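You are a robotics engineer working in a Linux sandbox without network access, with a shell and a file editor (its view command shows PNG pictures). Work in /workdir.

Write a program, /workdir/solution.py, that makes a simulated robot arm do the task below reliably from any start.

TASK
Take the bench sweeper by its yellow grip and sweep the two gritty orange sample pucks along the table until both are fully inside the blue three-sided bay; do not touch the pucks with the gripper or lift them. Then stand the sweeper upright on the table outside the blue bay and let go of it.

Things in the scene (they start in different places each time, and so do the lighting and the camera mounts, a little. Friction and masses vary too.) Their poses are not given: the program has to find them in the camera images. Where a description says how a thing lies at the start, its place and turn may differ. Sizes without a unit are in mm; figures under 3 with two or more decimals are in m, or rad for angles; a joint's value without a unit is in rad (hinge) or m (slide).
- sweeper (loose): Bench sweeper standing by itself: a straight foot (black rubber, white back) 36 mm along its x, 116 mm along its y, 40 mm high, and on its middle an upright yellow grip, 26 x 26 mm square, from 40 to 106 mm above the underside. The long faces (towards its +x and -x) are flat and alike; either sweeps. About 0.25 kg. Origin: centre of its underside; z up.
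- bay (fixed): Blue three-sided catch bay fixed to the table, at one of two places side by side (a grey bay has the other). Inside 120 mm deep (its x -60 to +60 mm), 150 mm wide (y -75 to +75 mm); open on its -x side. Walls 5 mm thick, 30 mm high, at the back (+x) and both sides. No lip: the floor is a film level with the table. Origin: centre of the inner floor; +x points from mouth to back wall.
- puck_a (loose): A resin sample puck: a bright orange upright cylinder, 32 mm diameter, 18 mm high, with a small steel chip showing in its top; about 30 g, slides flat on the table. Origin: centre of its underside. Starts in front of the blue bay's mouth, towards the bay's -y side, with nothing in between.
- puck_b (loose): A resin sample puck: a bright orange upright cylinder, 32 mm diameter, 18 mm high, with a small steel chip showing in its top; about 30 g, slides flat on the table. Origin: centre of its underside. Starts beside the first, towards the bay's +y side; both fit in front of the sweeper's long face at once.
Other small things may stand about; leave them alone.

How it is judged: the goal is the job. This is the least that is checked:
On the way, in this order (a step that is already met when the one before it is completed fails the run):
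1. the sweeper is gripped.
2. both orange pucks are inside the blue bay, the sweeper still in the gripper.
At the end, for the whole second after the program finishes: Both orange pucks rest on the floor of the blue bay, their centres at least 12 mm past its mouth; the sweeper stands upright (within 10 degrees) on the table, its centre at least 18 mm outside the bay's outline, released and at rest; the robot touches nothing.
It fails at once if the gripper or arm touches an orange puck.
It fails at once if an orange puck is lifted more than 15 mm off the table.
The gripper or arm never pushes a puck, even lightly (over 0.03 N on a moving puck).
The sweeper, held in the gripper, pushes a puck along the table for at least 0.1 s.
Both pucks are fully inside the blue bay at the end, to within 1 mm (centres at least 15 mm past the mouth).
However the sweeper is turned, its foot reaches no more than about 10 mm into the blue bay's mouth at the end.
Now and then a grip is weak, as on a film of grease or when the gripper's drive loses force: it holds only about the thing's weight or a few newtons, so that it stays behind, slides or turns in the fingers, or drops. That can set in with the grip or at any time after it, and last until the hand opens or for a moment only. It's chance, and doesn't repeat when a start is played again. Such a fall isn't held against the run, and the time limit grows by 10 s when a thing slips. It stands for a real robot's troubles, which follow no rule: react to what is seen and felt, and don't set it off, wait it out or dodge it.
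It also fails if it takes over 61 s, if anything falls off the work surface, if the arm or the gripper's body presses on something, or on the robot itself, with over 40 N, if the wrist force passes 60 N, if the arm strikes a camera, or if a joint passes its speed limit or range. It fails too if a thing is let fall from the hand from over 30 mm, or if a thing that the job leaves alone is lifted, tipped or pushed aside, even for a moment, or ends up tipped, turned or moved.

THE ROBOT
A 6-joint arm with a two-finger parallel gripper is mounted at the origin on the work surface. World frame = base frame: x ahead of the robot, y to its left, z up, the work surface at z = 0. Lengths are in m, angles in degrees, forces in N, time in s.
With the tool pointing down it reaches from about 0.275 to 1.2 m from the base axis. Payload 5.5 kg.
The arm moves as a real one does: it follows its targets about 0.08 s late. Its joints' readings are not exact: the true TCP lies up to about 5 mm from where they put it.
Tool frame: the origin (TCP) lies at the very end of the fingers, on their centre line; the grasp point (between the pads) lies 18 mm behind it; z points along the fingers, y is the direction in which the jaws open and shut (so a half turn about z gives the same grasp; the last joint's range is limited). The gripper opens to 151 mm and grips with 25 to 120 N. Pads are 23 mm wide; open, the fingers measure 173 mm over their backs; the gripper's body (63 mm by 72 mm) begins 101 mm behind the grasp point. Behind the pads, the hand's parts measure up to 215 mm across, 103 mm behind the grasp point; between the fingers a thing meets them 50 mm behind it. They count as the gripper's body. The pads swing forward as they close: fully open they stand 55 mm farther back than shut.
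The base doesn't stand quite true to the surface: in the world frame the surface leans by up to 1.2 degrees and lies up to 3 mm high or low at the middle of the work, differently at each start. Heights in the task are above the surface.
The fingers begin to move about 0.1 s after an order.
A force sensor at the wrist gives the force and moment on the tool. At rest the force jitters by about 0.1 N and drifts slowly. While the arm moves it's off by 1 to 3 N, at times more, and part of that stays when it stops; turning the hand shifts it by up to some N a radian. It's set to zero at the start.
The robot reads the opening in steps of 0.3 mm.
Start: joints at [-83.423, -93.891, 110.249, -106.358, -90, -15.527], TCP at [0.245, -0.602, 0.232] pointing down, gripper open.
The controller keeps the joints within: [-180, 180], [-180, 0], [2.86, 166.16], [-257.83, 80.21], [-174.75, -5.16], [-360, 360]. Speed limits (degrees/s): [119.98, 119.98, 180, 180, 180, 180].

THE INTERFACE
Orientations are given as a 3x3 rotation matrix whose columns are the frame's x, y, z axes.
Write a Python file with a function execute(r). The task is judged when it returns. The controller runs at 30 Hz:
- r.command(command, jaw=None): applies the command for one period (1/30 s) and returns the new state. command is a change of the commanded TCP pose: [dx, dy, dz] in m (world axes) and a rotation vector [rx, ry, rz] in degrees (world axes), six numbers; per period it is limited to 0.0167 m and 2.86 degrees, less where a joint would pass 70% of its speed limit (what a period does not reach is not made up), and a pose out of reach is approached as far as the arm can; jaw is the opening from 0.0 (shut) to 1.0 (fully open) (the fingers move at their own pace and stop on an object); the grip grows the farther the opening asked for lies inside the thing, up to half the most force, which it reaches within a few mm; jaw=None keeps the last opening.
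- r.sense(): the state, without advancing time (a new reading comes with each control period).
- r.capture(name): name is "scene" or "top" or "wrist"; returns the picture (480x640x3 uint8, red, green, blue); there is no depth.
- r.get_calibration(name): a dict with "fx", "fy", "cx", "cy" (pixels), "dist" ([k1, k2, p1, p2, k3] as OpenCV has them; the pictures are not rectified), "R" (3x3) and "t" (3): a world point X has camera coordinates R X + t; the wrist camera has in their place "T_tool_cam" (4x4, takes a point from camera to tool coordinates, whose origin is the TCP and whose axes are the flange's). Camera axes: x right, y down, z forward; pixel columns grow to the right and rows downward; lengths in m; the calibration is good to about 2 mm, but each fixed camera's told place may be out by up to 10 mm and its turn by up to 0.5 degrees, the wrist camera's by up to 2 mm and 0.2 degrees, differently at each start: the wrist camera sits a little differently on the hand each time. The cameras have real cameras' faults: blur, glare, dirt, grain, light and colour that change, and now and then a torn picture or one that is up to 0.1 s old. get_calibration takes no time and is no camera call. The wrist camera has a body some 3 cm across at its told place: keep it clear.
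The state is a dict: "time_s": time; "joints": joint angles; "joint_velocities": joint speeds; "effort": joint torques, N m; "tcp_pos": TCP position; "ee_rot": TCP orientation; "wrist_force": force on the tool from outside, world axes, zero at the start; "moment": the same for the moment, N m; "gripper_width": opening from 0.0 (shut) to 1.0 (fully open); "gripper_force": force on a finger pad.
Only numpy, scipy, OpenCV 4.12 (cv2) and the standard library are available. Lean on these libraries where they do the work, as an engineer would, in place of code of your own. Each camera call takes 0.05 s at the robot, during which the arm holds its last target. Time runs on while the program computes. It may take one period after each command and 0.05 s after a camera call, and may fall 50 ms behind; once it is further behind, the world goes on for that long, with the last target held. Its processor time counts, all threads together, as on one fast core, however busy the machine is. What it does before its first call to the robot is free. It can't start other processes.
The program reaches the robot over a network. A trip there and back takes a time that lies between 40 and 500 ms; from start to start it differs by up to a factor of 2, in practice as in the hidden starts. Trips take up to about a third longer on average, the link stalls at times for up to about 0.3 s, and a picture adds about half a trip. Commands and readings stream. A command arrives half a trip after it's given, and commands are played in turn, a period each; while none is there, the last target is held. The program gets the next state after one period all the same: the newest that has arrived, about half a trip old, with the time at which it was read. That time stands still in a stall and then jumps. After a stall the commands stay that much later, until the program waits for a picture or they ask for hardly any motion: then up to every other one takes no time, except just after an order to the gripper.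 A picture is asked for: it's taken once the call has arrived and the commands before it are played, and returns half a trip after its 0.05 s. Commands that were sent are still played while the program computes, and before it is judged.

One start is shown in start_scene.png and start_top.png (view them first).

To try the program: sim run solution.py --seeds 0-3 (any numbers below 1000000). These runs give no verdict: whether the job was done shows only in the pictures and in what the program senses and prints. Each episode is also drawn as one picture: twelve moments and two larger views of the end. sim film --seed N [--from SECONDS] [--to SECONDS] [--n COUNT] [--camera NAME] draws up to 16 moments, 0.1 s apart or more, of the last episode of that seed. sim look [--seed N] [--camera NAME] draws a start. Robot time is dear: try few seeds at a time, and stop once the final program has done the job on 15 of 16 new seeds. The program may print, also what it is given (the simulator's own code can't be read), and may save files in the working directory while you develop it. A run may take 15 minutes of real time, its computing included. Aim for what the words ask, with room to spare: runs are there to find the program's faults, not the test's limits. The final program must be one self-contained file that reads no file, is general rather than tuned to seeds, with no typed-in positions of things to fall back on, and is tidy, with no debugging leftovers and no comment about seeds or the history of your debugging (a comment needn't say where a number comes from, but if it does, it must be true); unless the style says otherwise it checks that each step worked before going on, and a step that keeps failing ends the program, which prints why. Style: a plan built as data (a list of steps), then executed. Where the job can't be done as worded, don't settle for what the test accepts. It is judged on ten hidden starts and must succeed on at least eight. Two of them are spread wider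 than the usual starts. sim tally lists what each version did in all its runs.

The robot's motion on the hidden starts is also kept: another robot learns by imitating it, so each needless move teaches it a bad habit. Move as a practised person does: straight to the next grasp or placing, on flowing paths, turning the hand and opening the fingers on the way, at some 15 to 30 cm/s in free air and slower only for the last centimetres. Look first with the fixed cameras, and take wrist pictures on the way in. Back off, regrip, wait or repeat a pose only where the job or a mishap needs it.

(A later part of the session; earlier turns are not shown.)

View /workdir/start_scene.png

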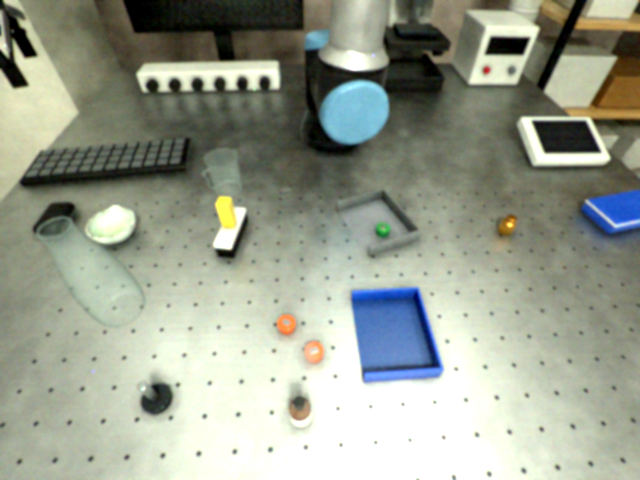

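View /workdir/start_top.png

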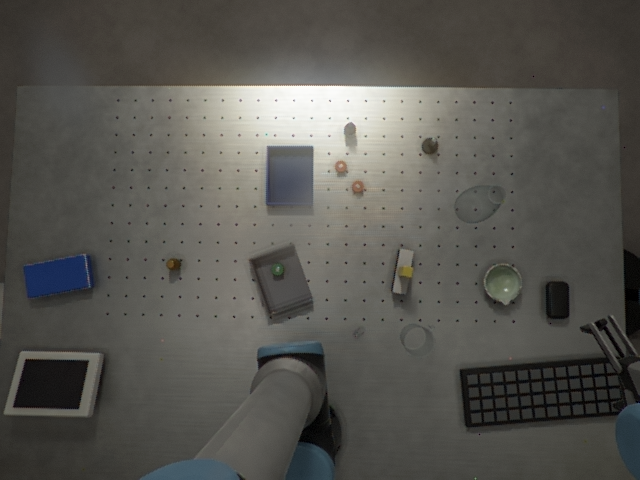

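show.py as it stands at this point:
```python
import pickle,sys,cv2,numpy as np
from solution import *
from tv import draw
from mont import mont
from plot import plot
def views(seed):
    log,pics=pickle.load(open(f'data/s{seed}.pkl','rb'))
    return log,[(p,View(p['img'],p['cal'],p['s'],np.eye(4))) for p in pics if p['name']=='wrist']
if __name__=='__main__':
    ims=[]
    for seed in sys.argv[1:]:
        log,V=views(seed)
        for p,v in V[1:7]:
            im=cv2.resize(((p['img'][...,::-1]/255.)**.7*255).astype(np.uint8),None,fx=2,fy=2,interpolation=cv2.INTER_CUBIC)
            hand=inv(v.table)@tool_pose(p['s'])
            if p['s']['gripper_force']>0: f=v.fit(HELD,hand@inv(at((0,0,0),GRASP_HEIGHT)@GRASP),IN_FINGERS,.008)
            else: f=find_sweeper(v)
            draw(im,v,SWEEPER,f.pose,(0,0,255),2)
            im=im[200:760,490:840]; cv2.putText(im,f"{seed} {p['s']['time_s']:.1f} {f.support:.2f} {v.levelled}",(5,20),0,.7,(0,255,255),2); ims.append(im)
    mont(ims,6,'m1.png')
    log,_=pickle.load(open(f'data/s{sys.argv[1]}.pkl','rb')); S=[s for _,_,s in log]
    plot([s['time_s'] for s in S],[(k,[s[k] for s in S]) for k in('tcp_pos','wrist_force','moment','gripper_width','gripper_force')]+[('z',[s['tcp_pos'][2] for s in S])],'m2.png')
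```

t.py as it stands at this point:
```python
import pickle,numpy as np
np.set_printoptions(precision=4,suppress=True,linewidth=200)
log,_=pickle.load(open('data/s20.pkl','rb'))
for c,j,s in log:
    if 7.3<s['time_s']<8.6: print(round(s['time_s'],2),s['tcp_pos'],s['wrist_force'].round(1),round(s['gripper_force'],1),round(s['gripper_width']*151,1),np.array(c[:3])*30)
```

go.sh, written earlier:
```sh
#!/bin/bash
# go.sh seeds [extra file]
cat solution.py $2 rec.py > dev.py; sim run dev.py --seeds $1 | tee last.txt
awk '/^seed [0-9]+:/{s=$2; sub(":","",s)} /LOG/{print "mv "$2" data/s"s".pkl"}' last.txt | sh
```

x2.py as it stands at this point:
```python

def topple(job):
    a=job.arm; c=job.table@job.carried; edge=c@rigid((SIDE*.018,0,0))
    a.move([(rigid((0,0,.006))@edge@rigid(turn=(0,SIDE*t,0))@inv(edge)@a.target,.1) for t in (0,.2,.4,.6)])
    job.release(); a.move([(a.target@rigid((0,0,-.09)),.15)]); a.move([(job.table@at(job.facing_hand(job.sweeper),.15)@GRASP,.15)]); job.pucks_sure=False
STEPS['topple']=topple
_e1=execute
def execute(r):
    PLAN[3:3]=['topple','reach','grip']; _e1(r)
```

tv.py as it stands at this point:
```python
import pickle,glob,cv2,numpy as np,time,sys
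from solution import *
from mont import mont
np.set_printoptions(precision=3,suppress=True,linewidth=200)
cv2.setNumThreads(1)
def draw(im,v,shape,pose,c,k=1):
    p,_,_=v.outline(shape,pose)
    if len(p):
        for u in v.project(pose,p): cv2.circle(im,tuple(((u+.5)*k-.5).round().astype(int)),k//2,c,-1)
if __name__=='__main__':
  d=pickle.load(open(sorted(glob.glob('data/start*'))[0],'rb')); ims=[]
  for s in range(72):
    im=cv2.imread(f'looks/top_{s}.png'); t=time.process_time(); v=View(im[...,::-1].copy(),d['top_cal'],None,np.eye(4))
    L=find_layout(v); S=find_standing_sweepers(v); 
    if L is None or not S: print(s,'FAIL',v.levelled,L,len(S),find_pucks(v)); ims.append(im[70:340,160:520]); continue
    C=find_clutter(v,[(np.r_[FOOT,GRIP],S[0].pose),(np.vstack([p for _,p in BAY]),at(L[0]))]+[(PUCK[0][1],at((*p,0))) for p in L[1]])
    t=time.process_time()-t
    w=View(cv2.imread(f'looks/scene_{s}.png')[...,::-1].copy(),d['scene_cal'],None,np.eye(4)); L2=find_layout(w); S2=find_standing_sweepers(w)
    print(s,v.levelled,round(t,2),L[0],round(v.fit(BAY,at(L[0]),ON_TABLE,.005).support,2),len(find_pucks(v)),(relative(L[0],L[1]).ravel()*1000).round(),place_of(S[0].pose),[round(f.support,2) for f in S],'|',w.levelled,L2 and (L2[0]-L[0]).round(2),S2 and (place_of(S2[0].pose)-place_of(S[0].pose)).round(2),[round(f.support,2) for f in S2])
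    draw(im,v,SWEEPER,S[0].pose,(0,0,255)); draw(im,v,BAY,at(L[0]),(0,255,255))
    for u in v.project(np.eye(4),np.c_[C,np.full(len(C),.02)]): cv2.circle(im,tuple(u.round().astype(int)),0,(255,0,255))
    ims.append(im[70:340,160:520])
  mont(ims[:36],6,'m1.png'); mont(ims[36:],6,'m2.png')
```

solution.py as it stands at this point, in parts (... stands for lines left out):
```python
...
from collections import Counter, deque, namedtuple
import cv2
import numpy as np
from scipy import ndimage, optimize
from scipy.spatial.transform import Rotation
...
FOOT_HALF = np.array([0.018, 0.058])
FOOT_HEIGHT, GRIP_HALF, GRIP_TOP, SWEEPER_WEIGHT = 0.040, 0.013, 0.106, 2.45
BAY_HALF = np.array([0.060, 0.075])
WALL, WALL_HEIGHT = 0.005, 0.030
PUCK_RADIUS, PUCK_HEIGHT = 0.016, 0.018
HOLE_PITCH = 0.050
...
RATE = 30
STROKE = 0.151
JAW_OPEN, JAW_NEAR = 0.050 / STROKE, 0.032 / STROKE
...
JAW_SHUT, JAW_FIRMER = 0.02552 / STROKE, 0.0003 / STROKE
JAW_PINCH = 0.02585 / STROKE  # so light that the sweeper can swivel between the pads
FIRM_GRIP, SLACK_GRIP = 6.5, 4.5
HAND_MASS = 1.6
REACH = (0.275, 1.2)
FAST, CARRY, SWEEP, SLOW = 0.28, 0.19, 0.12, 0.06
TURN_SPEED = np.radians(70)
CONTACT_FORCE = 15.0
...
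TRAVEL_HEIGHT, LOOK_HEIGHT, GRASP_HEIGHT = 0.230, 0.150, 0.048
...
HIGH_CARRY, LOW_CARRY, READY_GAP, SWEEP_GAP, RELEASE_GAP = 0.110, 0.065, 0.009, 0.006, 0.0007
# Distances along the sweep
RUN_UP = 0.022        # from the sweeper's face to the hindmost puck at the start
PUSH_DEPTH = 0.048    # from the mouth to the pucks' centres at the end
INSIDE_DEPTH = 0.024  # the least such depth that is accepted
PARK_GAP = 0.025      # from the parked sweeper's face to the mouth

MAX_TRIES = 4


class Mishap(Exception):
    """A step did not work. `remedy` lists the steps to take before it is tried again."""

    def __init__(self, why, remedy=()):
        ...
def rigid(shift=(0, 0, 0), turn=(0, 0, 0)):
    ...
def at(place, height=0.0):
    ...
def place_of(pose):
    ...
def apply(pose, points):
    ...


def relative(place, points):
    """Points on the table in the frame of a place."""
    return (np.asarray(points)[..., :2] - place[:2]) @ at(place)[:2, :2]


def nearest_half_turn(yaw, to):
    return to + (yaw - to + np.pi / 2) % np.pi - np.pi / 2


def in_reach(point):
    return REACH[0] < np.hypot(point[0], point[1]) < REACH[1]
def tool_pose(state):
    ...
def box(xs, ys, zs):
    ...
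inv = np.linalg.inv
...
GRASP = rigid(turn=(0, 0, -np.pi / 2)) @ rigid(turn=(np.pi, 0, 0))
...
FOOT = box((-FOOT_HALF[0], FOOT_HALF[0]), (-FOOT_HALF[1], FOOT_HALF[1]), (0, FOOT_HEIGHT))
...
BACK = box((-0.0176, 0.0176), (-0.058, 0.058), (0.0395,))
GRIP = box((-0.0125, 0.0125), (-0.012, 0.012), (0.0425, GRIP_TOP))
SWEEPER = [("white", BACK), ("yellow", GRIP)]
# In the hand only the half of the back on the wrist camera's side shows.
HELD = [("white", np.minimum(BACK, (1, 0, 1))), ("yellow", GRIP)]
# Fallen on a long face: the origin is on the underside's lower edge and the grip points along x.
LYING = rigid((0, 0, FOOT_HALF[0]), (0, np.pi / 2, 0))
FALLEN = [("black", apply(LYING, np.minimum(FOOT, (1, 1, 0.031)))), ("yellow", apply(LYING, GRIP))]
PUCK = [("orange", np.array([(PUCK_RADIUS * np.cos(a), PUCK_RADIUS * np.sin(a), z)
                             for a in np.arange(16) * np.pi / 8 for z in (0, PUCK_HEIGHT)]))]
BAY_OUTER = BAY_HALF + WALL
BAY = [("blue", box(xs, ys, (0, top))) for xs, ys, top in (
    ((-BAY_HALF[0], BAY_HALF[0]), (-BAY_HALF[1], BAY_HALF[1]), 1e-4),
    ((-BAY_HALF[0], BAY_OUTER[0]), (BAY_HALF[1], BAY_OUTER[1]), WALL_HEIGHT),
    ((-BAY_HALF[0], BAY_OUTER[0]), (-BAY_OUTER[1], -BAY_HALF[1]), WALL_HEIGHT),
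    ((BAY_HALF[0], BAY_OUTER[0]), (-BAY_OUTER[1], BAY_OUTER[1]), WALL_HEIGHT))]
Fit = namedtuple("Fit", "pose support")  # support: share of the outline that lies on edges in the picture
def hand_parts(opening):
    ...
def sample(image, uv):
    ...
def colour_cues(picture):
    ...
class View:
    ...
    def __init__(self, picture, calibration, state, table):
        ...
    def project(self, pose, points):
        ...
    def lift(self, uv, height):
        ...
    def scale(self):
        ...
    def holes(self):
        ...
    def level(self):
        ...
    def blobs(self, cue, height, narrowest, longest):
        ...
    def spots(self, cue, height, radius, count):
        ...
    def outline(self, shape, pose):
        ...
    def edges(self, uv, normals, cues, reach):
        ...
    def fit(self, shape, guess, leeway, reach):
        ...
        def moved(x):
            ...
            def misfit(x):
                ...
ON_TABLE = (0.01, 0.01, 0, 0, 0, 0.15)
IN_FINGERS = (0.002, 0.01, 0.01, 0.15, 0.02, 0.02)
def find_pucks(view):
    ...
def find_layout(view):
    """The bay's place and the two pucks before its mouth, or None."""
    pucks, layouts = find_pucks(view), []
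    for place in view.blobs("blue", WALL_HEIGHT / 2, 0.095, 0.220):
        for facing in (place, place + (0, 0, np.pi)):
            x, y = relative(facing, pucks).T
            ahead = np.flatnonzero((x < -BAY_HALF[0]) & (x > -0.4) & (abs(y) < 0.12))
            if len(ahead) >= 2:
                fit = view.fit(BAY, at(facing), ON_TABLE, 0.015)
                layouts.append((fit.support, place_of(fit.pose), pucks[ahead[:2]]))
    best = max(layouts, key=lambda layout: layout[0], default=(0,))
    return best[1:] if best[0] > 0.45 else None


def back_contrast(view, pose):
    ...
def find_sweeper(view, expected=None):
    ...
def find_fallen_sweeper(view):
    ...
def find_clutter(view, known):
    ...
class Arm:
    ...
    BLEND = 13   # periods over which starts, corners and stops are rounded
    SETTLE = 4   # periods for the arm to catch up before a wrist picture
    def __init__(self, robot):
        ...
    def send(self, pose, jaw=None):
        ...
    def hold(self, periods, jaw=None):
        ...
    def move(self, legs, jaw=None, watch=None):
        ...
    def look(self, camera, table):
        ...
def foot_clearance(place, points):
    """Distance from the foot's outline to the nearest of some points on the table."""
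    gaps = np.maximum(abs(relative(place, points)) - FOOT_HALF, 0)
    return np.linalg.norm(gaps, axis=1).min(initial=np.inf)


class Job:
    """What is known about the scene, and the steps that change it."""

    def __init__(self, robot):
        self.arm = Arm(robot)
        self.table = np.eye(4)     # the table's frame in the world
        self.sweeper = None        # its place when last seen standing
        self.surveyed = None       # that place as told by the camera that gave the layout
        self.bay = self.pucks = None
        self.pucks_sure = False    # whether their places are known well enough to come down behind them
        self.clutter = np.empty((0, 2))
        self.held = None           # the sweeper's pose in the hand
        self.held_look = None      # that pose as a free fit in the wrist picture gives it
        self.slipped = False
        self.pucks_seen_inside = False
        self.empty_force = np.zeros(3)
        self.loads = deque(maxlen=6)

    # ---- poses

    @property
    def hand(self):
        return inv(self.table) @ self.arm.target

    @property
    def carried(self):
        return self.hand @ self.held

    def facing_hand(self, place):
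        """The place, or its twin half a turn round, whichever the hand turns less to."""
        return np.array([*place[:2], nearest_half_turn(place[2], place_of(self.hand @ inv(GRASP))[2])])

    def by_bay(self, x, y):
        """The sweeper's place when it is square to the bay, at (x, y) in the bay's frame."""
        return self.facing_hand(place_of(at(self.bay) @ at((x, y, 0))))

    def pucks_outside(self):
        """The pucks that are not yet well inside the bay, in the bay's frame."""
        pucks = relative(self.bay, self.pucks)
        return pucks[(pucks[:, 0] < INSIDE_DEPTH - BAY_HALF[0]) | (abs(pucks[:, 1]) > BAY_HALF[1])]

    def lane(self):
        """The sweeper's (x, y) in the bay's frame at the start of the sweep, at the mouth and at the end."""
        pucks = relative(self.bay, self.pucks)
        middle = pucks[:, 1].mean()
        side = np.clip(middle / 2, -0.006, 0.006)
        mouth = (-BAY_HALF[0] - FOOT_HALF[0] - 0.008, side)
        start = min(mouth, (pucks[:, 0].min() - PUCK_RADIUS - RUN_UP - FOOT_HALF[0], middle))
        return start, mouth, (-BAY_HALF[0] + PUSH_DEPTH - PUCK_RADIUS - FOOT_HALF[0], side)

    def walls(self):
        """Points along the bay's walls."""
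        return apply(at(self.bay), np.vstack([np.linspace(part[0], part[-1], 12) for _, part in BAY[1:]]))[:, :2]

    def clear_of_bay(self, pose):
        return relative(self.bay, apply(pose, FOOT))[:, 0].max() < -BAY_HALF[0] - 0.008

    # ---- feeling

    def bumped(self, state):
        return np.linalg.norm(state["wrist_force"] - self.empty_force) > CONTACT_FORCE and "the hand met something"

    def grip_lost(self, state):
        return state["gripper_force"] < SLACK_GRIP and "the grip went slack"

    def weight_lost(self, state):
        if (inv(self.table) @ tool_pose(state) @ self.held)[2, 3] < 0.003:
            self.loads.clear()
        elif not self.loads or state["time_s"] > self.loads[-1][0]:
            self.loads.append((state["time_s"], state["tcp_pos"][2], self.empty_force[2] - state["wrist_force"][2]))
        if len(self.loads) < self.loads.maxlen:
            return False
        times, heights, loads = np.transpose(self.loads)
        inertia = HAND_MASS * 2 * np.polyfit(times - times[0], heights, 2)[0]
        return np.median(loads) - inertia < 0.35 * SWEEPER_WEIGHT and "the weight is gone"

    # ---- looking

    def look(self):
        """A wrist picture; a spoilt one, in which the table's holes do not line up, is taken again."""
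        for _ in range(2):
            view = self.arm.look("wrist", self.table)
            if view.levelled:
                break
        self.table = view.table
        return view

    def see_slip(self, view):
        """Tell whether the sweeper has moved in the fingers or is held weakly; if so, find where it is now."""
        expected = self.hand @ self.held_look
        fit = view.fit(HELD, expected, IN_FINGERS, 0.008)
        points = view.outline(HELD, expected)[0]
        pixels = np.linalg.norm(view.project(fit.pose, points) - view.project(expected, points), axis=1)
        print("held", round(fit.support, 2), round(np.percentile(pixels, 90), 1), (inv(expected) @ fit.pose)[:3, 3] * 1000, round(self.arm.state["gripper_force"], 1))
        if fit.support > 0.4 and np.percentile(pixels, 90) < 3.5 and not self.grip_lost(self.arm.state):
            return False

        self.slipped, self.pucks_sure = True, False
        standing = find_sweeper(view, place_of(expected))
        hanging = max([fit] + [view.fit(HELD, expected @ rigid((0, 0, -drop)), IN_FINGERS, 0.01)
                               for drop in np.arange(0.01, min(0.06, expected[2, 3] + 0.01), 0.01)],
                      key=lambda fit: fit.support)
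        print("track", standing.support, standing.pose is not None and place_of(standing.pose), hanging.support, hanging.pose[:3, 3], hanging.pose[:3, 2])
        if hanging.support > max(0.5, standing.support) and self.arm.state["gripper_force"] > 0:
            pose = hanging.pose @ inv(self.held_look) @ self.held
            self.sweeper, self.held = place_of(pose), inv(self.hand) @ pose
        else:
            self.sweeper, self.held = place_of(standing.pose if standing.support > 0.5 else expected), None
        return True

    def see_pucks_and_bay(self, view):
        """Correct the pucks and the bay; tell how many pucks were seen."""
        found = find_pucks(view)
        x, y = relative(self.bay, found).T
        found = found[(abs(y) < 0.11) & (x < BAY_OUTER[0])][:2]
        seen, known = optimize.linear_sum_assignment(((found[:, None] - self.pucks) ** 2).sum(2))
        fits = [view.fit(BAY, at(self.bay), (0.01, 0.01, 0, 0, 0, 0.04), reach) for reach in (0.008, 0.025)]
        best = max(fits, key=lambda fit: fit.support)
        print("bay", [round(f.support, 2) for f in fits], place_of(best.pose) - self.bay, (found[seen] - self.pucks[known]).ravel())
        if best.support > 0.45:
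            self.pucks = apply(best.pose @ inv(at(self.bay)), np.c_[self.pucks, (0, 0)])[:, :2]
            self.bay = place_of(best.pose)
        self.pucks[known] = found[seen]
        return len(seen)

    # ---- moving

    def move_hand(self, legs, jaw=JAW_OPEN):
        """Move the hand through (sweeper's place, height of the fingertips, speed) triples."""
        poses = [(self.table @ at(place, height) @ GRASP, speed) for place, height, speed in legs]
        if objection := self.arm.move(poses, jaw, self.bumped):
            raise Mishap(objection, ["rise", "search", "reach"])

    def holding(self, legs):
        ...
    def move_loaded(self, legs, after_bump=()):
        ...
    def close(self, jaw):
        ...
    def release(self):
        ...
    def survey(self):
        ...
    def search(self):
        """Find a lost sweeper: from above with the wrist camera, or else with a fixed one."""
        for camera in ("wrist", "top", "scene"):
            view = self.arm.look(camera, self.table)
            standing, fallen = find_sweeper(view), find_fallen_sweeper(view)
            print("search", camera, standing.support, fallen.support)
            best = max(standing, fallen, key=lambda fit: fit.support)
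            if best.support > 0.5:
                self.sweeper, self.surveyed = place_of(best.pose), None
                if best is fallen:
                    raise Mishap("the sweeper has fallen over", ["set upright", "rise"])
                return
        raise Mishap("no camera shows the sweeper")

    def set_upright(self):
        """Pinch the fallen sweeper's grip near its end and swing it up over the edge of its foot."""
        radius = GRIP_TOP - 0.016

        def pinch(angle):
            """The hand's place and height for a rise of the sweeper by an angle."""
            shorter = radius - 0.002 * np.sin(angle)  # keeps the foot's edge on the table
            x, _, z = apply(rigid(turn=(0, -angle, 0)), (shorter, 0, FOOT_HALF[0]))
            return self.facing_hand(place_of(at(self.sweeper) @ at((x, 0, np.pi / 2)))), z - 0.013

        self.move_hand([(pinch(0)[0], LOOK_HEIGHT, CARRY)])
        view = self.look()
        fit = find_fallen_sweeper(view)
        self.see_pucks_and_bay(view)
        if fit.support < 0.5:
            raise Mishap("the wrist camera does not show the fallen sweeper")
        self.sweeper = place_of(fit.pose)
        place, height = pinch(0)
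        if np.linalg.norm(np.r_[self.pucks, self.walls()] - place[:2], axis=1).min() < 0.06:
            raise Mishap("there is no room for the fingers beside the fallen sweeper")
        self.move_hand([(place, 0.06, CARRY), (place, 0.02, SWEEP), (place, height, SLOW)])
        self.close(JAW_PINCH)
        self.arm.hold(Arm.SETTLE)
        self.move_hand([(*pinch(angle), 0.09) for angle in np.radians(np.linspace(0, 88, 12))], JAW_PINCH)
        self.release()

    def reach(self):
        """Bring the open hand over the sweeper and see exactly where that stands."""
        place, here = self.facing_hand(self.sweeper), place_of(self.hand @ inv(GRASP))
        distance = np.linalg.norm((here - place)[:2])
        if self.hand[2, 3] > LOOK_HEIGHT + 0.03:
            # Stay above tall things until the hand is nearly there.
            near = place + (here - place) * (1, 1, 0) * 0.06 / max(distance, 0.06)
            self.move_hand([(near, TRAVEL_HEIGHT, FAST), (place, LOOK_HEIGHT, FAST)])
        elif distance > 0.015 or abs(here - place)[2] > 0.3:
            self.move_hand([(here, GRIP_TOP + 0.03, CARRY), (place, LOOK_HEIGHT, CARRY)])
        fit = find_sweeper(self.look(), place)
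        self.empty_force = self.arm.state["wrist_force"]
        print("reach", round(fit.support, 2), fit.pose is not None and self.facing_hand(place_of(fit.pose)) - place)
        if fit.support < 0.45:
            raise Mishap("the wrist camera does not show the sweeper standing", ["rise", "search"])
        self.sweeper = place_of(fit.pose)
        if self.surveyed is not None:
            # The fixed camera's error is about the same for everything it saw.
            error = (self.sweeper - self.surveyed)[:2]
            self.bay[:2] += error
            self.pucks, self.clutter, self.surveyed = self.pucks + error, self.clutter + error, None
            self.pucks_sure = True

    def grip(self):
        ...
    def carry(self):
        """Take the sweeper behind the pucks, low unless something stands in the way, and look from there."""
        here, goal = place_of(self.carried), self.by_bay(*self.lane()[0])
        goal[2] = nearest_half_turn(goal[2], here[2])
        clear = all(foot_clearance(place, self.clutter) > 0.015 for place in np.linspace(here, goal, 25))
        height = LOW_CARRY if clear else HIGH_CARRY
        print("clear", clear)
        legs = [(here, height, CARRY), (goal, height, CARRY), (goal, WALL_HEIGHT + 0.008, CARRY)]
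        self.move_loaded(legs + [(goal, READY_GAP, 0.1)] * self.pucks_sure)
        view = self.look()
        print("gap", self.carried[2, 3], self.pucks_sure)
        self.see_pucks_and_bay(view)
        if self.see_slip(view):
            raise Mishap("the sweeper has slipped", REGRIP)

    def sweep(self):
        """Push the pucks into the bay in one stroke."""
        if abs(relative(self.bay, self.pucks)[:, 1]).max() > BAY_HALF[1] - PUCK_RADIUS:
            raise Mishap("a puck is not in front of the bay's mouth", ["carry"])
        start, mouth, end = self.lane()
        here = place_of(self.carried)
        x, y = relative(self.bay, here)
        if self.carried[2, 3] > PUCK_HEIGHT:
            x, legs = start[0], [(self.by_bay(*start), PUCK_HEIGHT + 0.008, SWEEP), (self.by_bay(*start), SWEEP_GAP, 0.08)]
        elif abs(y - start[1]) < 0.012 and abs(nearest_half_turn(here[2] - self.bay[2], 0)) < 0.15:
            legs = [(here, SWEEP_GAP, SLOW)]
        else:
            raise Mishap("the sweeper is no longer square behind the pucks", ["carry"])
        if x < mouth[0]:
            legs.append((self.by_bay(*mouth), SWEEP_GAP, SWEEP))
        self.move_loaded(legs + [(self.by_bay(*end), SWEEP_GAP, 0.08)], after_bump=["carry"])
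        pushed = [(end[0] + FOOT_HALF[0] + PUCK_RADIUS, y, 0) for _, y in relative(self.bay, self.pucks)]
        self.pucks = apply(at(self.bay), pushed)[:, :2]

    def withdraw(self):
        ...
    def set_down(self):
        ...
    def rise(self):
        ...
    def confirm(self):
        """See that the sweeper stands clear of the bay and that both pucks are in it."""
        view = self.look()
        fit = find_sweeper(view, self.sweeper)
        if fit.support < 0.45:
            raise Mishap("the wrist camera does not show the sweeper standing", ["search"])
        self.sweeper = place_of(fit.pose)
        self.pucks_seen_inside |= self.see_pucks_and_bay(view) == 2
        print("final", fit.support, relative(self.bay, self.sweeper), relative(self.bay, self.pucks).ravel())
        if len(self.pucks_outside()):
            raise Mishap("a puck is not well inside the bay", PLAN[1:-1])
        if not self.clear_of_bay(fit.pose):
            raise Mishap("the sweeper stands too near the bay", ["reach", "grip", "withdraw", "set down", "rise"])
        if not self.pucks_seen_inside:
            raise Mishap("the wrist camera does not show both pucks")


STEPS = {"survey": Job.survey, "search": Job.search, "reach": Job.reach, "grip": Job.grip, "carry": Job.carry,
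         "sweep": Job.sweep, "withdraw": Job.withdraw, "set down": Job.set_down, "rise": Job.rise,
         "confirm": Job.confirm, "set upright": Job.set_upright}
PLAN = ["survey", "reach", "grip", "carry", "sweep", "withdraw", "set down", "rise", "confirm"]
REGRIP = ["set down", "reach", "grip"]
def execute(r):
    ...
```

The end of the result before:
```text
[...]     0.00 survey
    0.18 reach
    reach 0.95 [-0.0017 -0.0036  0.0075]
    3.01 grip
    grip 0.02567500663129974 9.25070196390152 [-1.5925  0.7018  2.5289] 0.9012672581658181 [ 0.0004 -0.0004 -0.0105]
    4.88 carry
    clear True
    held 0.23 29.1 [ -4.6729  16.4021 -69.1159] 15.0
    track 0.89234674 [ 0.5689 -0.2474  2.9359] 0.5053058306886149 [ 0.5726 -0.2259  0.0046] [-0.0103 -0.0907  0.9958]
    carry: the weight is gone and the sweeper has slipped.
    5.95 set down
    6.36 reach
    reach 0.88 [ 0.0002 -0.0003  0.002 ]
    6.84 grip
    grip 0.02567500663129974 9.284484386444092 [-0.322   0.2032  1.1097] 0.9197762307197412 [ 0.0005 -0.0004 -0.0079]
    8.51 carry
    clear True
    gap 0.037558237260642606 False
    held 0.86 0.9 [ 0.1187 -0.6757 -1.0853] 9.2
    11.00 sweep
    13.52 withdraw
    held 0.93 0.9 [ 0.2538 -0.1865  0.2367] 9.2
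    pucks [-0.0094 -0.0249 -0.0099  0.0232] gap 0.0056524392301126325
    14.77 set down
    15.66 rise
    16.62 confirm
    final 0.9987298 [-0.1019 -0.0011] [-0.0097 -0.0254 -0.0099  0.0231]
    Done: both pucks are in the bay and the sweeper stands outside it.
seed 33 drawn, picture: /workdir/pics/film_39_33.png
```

```bash
cd /workdir; python3 - <<'E'
s=open('solution.py').read()
def rep(a,b):
    global s
    assert s.count(a)==1,(s.count(a),a); s=s.replace(a,b)
rep('''        self.slipped, self.pucks_sure = True, False
''','')
rep('''standing.support > 0.5 else expected), None
''','''standing.support > 0.5 else expected), None
        self.slipped = True
        self.pucks_sure &= (max(hanging.support, standing.support) > 0.5
                            and foot_clearance(self.sweeper, self.pucks) > PUCK_RADIUS + 0.01)
''')
rep('''        self.move_loaded(legs + [(goal, READY_GAP, 0.1)] * self.pucks_sure)
''','''        if np.all(abs(goal - here) < (0.008, 0.008, 0.1)) and self.carried[2, 3] < PUCK_HEIGHT:
            legs = [(goal, READY_GAP, SLOW)]
        elif self.pucks_sure:
            legs.append((goal, READY_GAP, 0.1))
        self.move_loaded(legs)
''')
open('solution.py','w').write(s)
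E
sed -i 's/(0,.2,.4,.6)/(0,.2,.4,.6,.8,.95)/; s/rigid((0,0,.006))@edge/rigid((0,0,.004))@edge/' x2.py; (echo SIDE=1; cat x2.py) > x3.py; ./go.sh 29 x3.py | grep -v -e LOG -e printed -e ' bay \['
```

```text
seed 29: stopped at 5.75 s: the arm or the gripper's body pressed on something with over 40 N (gripper body on post_base_c1) (5.75 s, 0.16 s of it while the program computed)
  peaks (forces smoothed over 0.04 s; joint_speed as a share of its limit): {'wrist_N': 41.61, 'joint_speed': 0.46}
    0.00 survey
    0.15 reach
    reach 0.74 [-0.0046 -0.001  -0.0101]
    2.83 grip
    grip 0.02567500663129974 9.30081233382225 [-0.6579  0.0346  1.6128] 0.8276142897511568 [ 0.0004  0.0002 -0.0011]
    4.63 topple
seed 29 drawn, picture: /workdir/pics/film_40_29.png
1 run
```

```bash
cd /workdir; cat > x2.py <<'E'

def topple(job):
    p=job.facing_hand(job.sweeper); q=place_of(at(p)@at((SIDE*.085,0,0)))
    job.arm.move([(job.table@at(a,h)@GRASP,v) for a,h,v in ((p,.07,.1),(q,.07,.1))],.1/STROKE*.5)
    job.arm.hold(10,.07/STROKE); job.arm.move([(job.table@at(q,.13)@GRASP,.15)],JAW_OPEN); job.sweeper=q
STEPS['topple']=topple
_e1=execute
def execute(r):
    PLAN[2:2]=['topple','reach']; _e1(r)
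E
sed -i 's/(p,.07,.1),(q,.07,.1)/(p,.09,.1),(q,.09,.3)/' x2.py
(echo SIDE=1; cat x2.py) > x3.py; ./go.sh 34 x3.py | grep -v -e LOG -e printed -e ' bay \['
```

```text
seed 34: ran (28.77 s, 0.8 s of it while the program computed)
  peaks (forces smoothed over 0.04 s; joint_speed as a share of its limit): {'wrist_N': 3.73, 'joint_speed': 0.46}
    0.00 survey
    0.21 reach
    reach 0.91 [-0.001   0.0068  0.0128]
    2.75 topple
    5.13 reach
    reach 0.14 [-0.0047 -0.0045  0.0011]
    reach: the wrist camera does not show the sweeper standing.
    5.67 rise
    6.25 search
    search wrist 0.1036222 0.5679230906553869
    search: the sweeper has fallen over.
    6.71 set upright
    13.18 rise
    14.01 search
    search wrist 0.5605077 0.32637749294435064
    14.43 reach
    reach 0.95 [-0.001   0.0005  6.2645]
    16.85 grip
    grip 0.02567500663129974 9.269554316997528 [ 0.2782 -0.0839  0.8989] 0.88810131337383 [ 0.      0.0013 -0.0064]
    18.86 carry
    clear True
    gap 0.00814677361970078 True
    held 0.92 0.9 [-0.3918  0.1737 -0.2968] 9.2
    21.37 sweep
    23.74 withdraw
    held 0.91 1.0 [-0.5932  0.0858 -0.5317] 9.2
    pucks [-0.0094 -0.0197 -0.0107  0.0313] gap 0.005718027309238351
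    24.99 set down
    25.89 rise
    26.84 confirm
    final 0.9524958 [-0.1018  0.0036] [-0.0109 -0.0197 -0.0114  0.0313]
    Done: both pucks are in the bay and the sweeper stands outside it.
seed 34 drawn, picture: /workdir/pics/film_41_34.png
1 run
```

```bash
cd /workdir; cat > t.py <<'E'
from show import *
ims=[]
for p,v in views(34)[1][1:5]+views(23)[1][:0]:
    im=cv2.resize(p['img'][...,::-1],None,fx=1.5,fy=1.5); f=find_fallen_sweeper(v); g=find_sweeper(v); print(f.support,g.support)
    draw(im,v,*((FALLEN,f.pose) if f.support>g.support else (SWEEPER,g.pose)),(0,0,255),1.5) if 0 else None
    sh,po=(FALLEN,f.pose) if f.support>g.support else (SWEEPER,g.pose)
    for u in v.project(po,v.outline(sh,po)[0]): cv2.circle(im,tuple((u*1.5+.25).round().astype(int)),1,(0,0,255),-1)
    ims.append(im[100:600,150:850])
mont(ims,2,'m1.png')
E
python3 t.py; sim film --seed 34 --from 8 --to 14 --n 12 --camera scene
```

View /workdir/m1.png

View /workdir/pics/part_3_34.png

```text
0.4587154111908219 0.13889492
0.5679230906553869 0.1036222
0.6710838709083019 0.24735825
0.32637749294435064 0.5605077
picture: /workdir/pics/part_3_34.png
```

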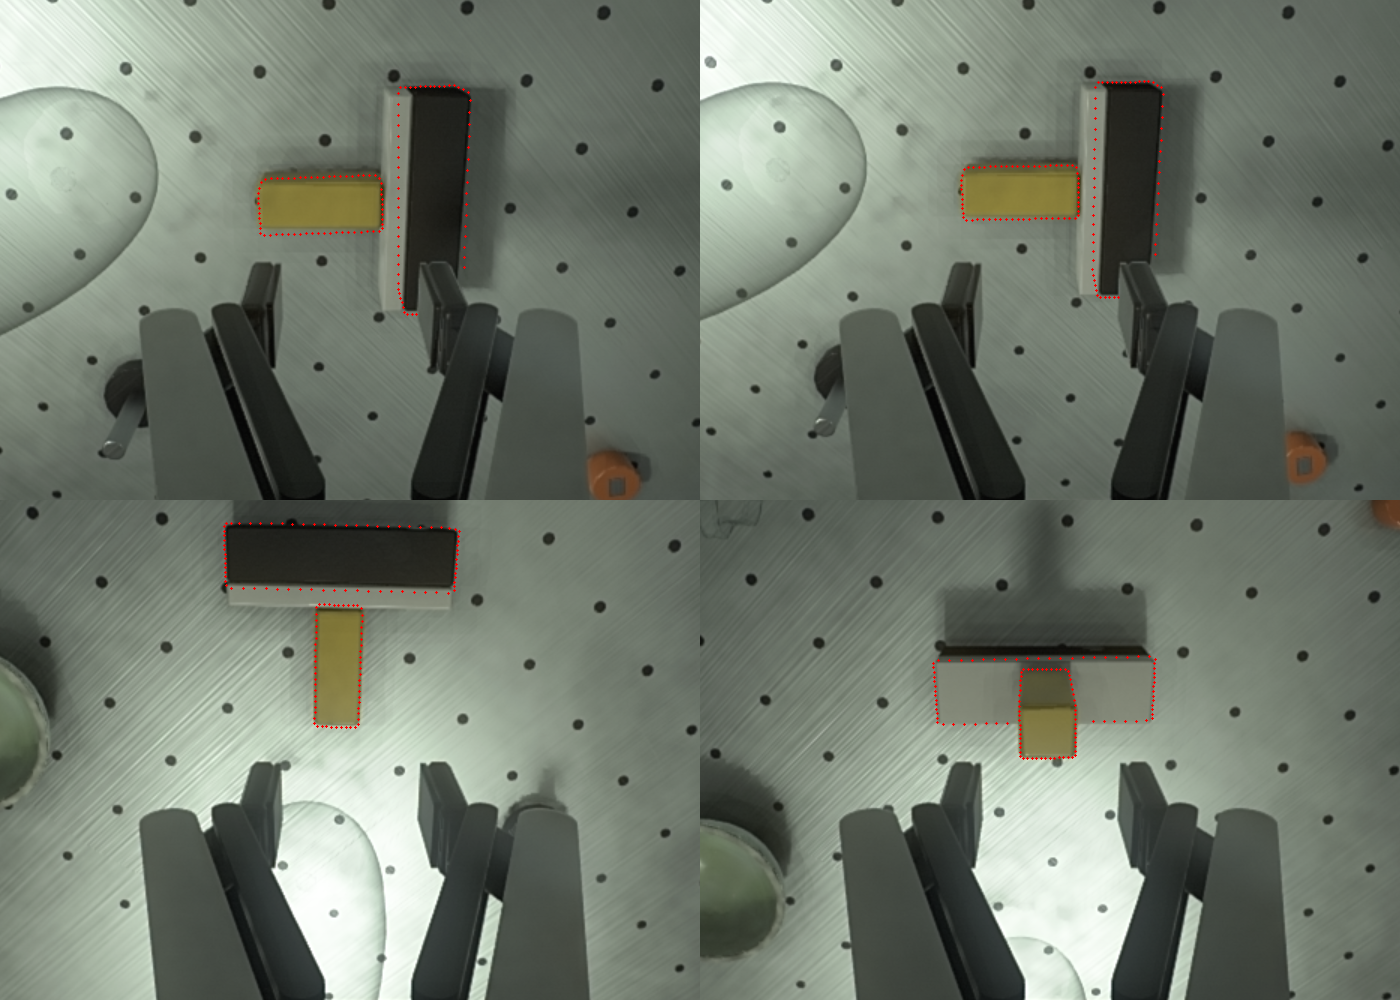

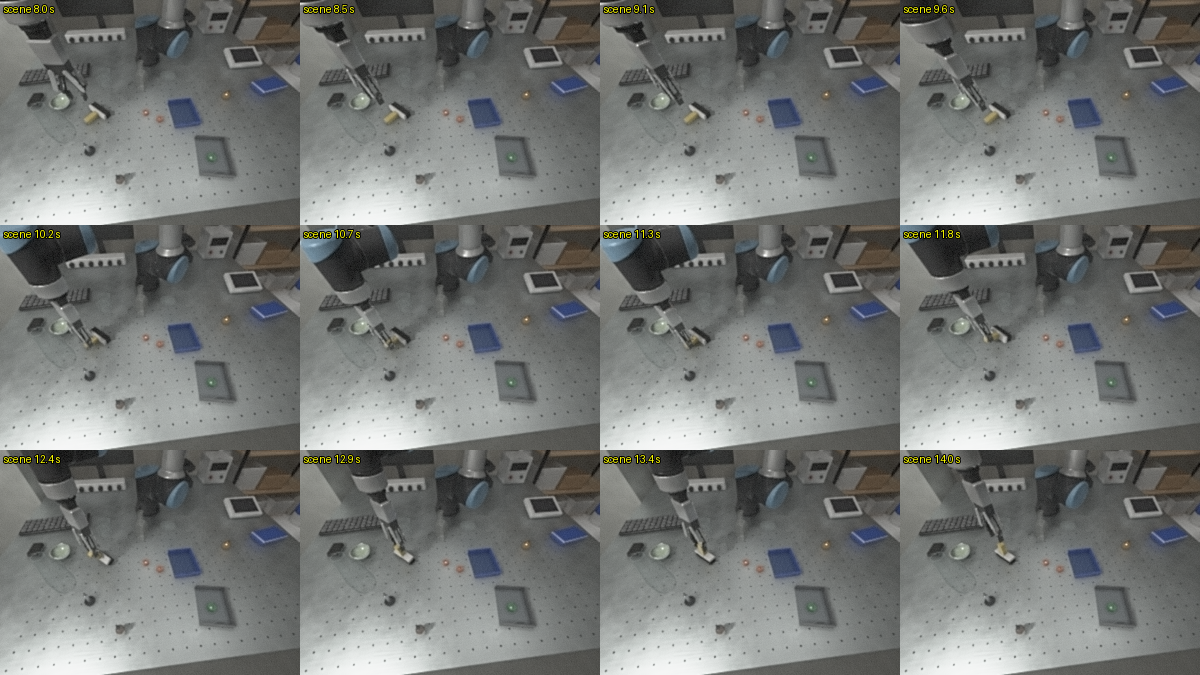

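```bash
cd /workdir; python3 - <<'E'
s=open('solution.py').read()
def rep(a,b):
    global s
    assert s.count(a)==1,(s.count(a),a); s=s.replace(a,b)
a=s.index("    def see_pucks_and_bay"); b=s.index("    # ---- moving")
s=s[:a]+'''    def see_pucks_and_bay(self, view):
        """Correct the bay and the pucks; tell how many pucks were seen."""
        pucks = relative(self.bay, self.pucks)
        fit = max((view.fit(BAY, at(self.bay), (0.01, 0.01, 0, 0, 0, 0.04), reach) for reach in (0.008, 0.025)),
                  key=lambda fit: fit.support)
        print("bay", round(fit.support, 2), place_of(fit.pose) - self.bay)
        if fit.support > CONVINCING:
            self.bay = place_of(fit.pose)
        found = relative(self.bay, find_pucks(view))
        found = found[(abs(found[:, 1]) < BAY_HALF[1]) & (found[:, 0] < BAY_HALF[0])][:2]
        # Sweeping moves a puck along the bay's x, so its y says more about which one it is.
        seen, known = optimize.linear_sum_assignment((((found[:, None] - pucks) * (1, 4)) ** 2).sum(2))
        print("  pucks", (found[seen] - pucks[known]).ravel())
        pucks[known] = found[seen]
        self.pucks = absolute(self.bay, pucks)
        return len(seen)

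'''+s[b:]
rep('''def nearest_half_turn''','''def absolute(place, points):
    """The reverse of `relative`."""
    return np.asarray(points) @ at(place)[:2, :2].T + place[:2]


def nearest_half_turn''')
rep('''PUCK_RADIUS, y, 0) for _, y in''','''PUCK_RADIUS, y) for _, y in''')
rep("self.pucks = apply(at(self.bay), pushed)[:, :2]","self.pucks = absolute(self.bay, pushed)")
rep("MAX_TRIES = 4","CONVINCING = 0.45  # the share of an outline that must show for a thing to count as seen\nMAX_TRIES = 4")
s=s.replace("fit.support < 0.45","fit.support < CONVINCING").replace("best[0] > 0.45","best[0] > CONVINCING").replace("if fit.support < 0.5:\n            raise Mishap(\"the wrist camera does not show the fallen","if fit.support < CONVINCING:\n            raise Mishap(\"the wrist camera does not show the fallen")
rep("if best.support > 0.5:\n                self.sweeper","if best.support > (CONVINCING if camera == \"wrist\" else 0.55):\n                self.sweeper")
rep("(1, 1, 0.031)","(1, 1, 0.030)")
open('solution.py','w').write(s)
E
for s in $(seq 72 139); do for c in top scene; do f=$(sim look --seed $s --camera $c | awk '{print $2}'); mv $f looks/${c}_$s.png; done; done
cat > tv2.py <<'E'
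from tv import *
d=pickle.load(open(sorted(glob.glob('data/start*'))[0],'rb'))
class R:
    def __init__(s,k): s.k=k; s.n=[]
    def sense(s): return d['s']
    def capture(s,n): s.n.append(n); return cv2.imread(f'looks/{n}_{s.k}.png')[...,::-1].copy()
    def get_calibration(s,n): return d[n+'_cal']
bad=[];hi=[]
for k in range(140):
    r=R(k); j=Job(r)
    try: j.survey()
    except Mishap as e: print(k,'FAIL',e); bad.append(k); continue
    p=relative(j.bay,j.pucks); here=j.facing_hand(j.sweeper); goal=j.by_bay(*j.lane()[0]); goal[2]=nearest_half_turn(goal[2],here[2])
    c=min(foot_clearance(q,j.clutter) for q in np.linspace(here,goal,25)); hi.append(c<.015)
    odd=abs(j.bay[2]-1.55)>.2 or abs(p[:,1]).max()>.04 or p[:,0].min()<-.21 or not(.36<j.sweeper[0]<.7 and -.46<j.sweeper[1]<-.13) or j.surveyed is None or len(r.n)>1 or foot_clearance(goal,j.clutter)<.02
    if odd: print(k,r.n,j.bay,p.ravel(),j.sweeper,j.surveyed is not None,round(c,3),round(foot_clearance(goal,j.clutter),3)); bad.append(k)
print('high',np.mean(hi))
mont([cv2.putText(cv2.imread(f'looks/top_{k}.png')[70:340,160:520].copy(),str(k),(5,20),0,.7,(0,255,255),2) for k in bad],5,'m1.png')
E
python3 tv2.py
```

View /workdir/m1.png

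```text
6 ['top'] [0.536 0.132 1.509] [-0.188 -0.033 -0.121  0.027] [ 0.538 -0.219  2.392] False 0.117 0.162
9 ['top'] [0.599 0.088 1.663] [-0.162 -0.024 -0.129  0.033] [ 0.457 -0.152  0.583] False 0.124 0.124
13 ['top'] [0.703 0.172 1.516] [-0.119 -0.029 -0.162  0.03 ] [ 0.472 -0.234  0.187] False 0.071 0.078
39 ['top', 'scene'] [0.554 0.069 1.513] [-0.147 -0.024 -0.182  0.019] [ 0.425 -0.264  1.377] False 0.159 0.159
47 ['top'] [0.52  0.123 1.499] [-0.188 -0.046 -0.135  0.003] [ 0.421 -0.413  1.927] True 0.162 0.238
65 ['top'] [0.687 0.167 1.467] [-0.162  0.023 -0.2   -0.03 ] [ 0.479 -0.377  2.073] False 0.0 0.035
69 ['top'] [0.451 0.186 1.613] [-0.141  0.018 -0.145 -0.023] [ 0.484 -0.193  3.092] False 0.172 0.172
76 ['top'] [0.474 0.231 1.617] [-0.175 -0.029 -0.18   0.024] [ 0.554 -0.188  0.323] False 0.126 0.126
79 ['top'] [0.623 0.068 1.428] [-0.198  0.031 -0.151 -0.027] [ 0.343 -0.32   2.886] True 0.089 0.104
86 ['top', 'scene'] [0.478 0.082 1.516] [-0.168  0.028 -0.17  -0.033] [ 0.523 -0.209  2.295] False 0.0 0.0
87 ['top'] [0.568 0.126 1.556] [-0.177 -0.02  -0.194  0.029] [ 0.568 -0.386  1.906] False 0.136 0.186
93 ['top'] [ 0.673 -0.032  1.535] [-0.144  0.03  -0.197 -0.019] [ 0.46  -0.234  0.831] True 0.014 0.014
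94 ['top'] [0.643 0.202 1.424] [-0.122 -0.007 -0.19   0.044] [ 0.419 -0.307  0.198] True 0.122 0.122
100 ['top'] [0.565 0.157 1.473] [-0.152  0.028 -0.182 -0.019] [ 0.623 -0.315  2.53 ] False 0.066 0.225
103 FAIL the fixed cameras do not show the sweeper, the bay and both pucks
112 ['top'] [0.476 0.204 1.43 ] [-0.137  0.032 -0.142 -0.032] [ 0.577 -0.375  2.569] False 0.077 0.143
115 ['top'] [ 0.561 -0.031  1.655] [-0.193  0.025 -0.168 -0.03 ] [ 0.511 -0.325  2.722] False 0.133 0.133
117 ['top'] [0.499 0.1   1.52 ] [-0.155 -0.022 -0.13   0.027] [ 0.534 -0.213  2.481] False 0.125 0.125
120 ['top'] [0.497 0.174 1.607] [-0.183  0.024 -0.146 -0.032] [ 0.552 -0.205  1.256] False 0.112 0.218
130 ['top'] [0.661 0.039 1.548] [-0.181  0.037 -0.196 -0.019] [ 0.57  -0.344  0.131] False 0.009 0.034
high 0.06474820143884892
```

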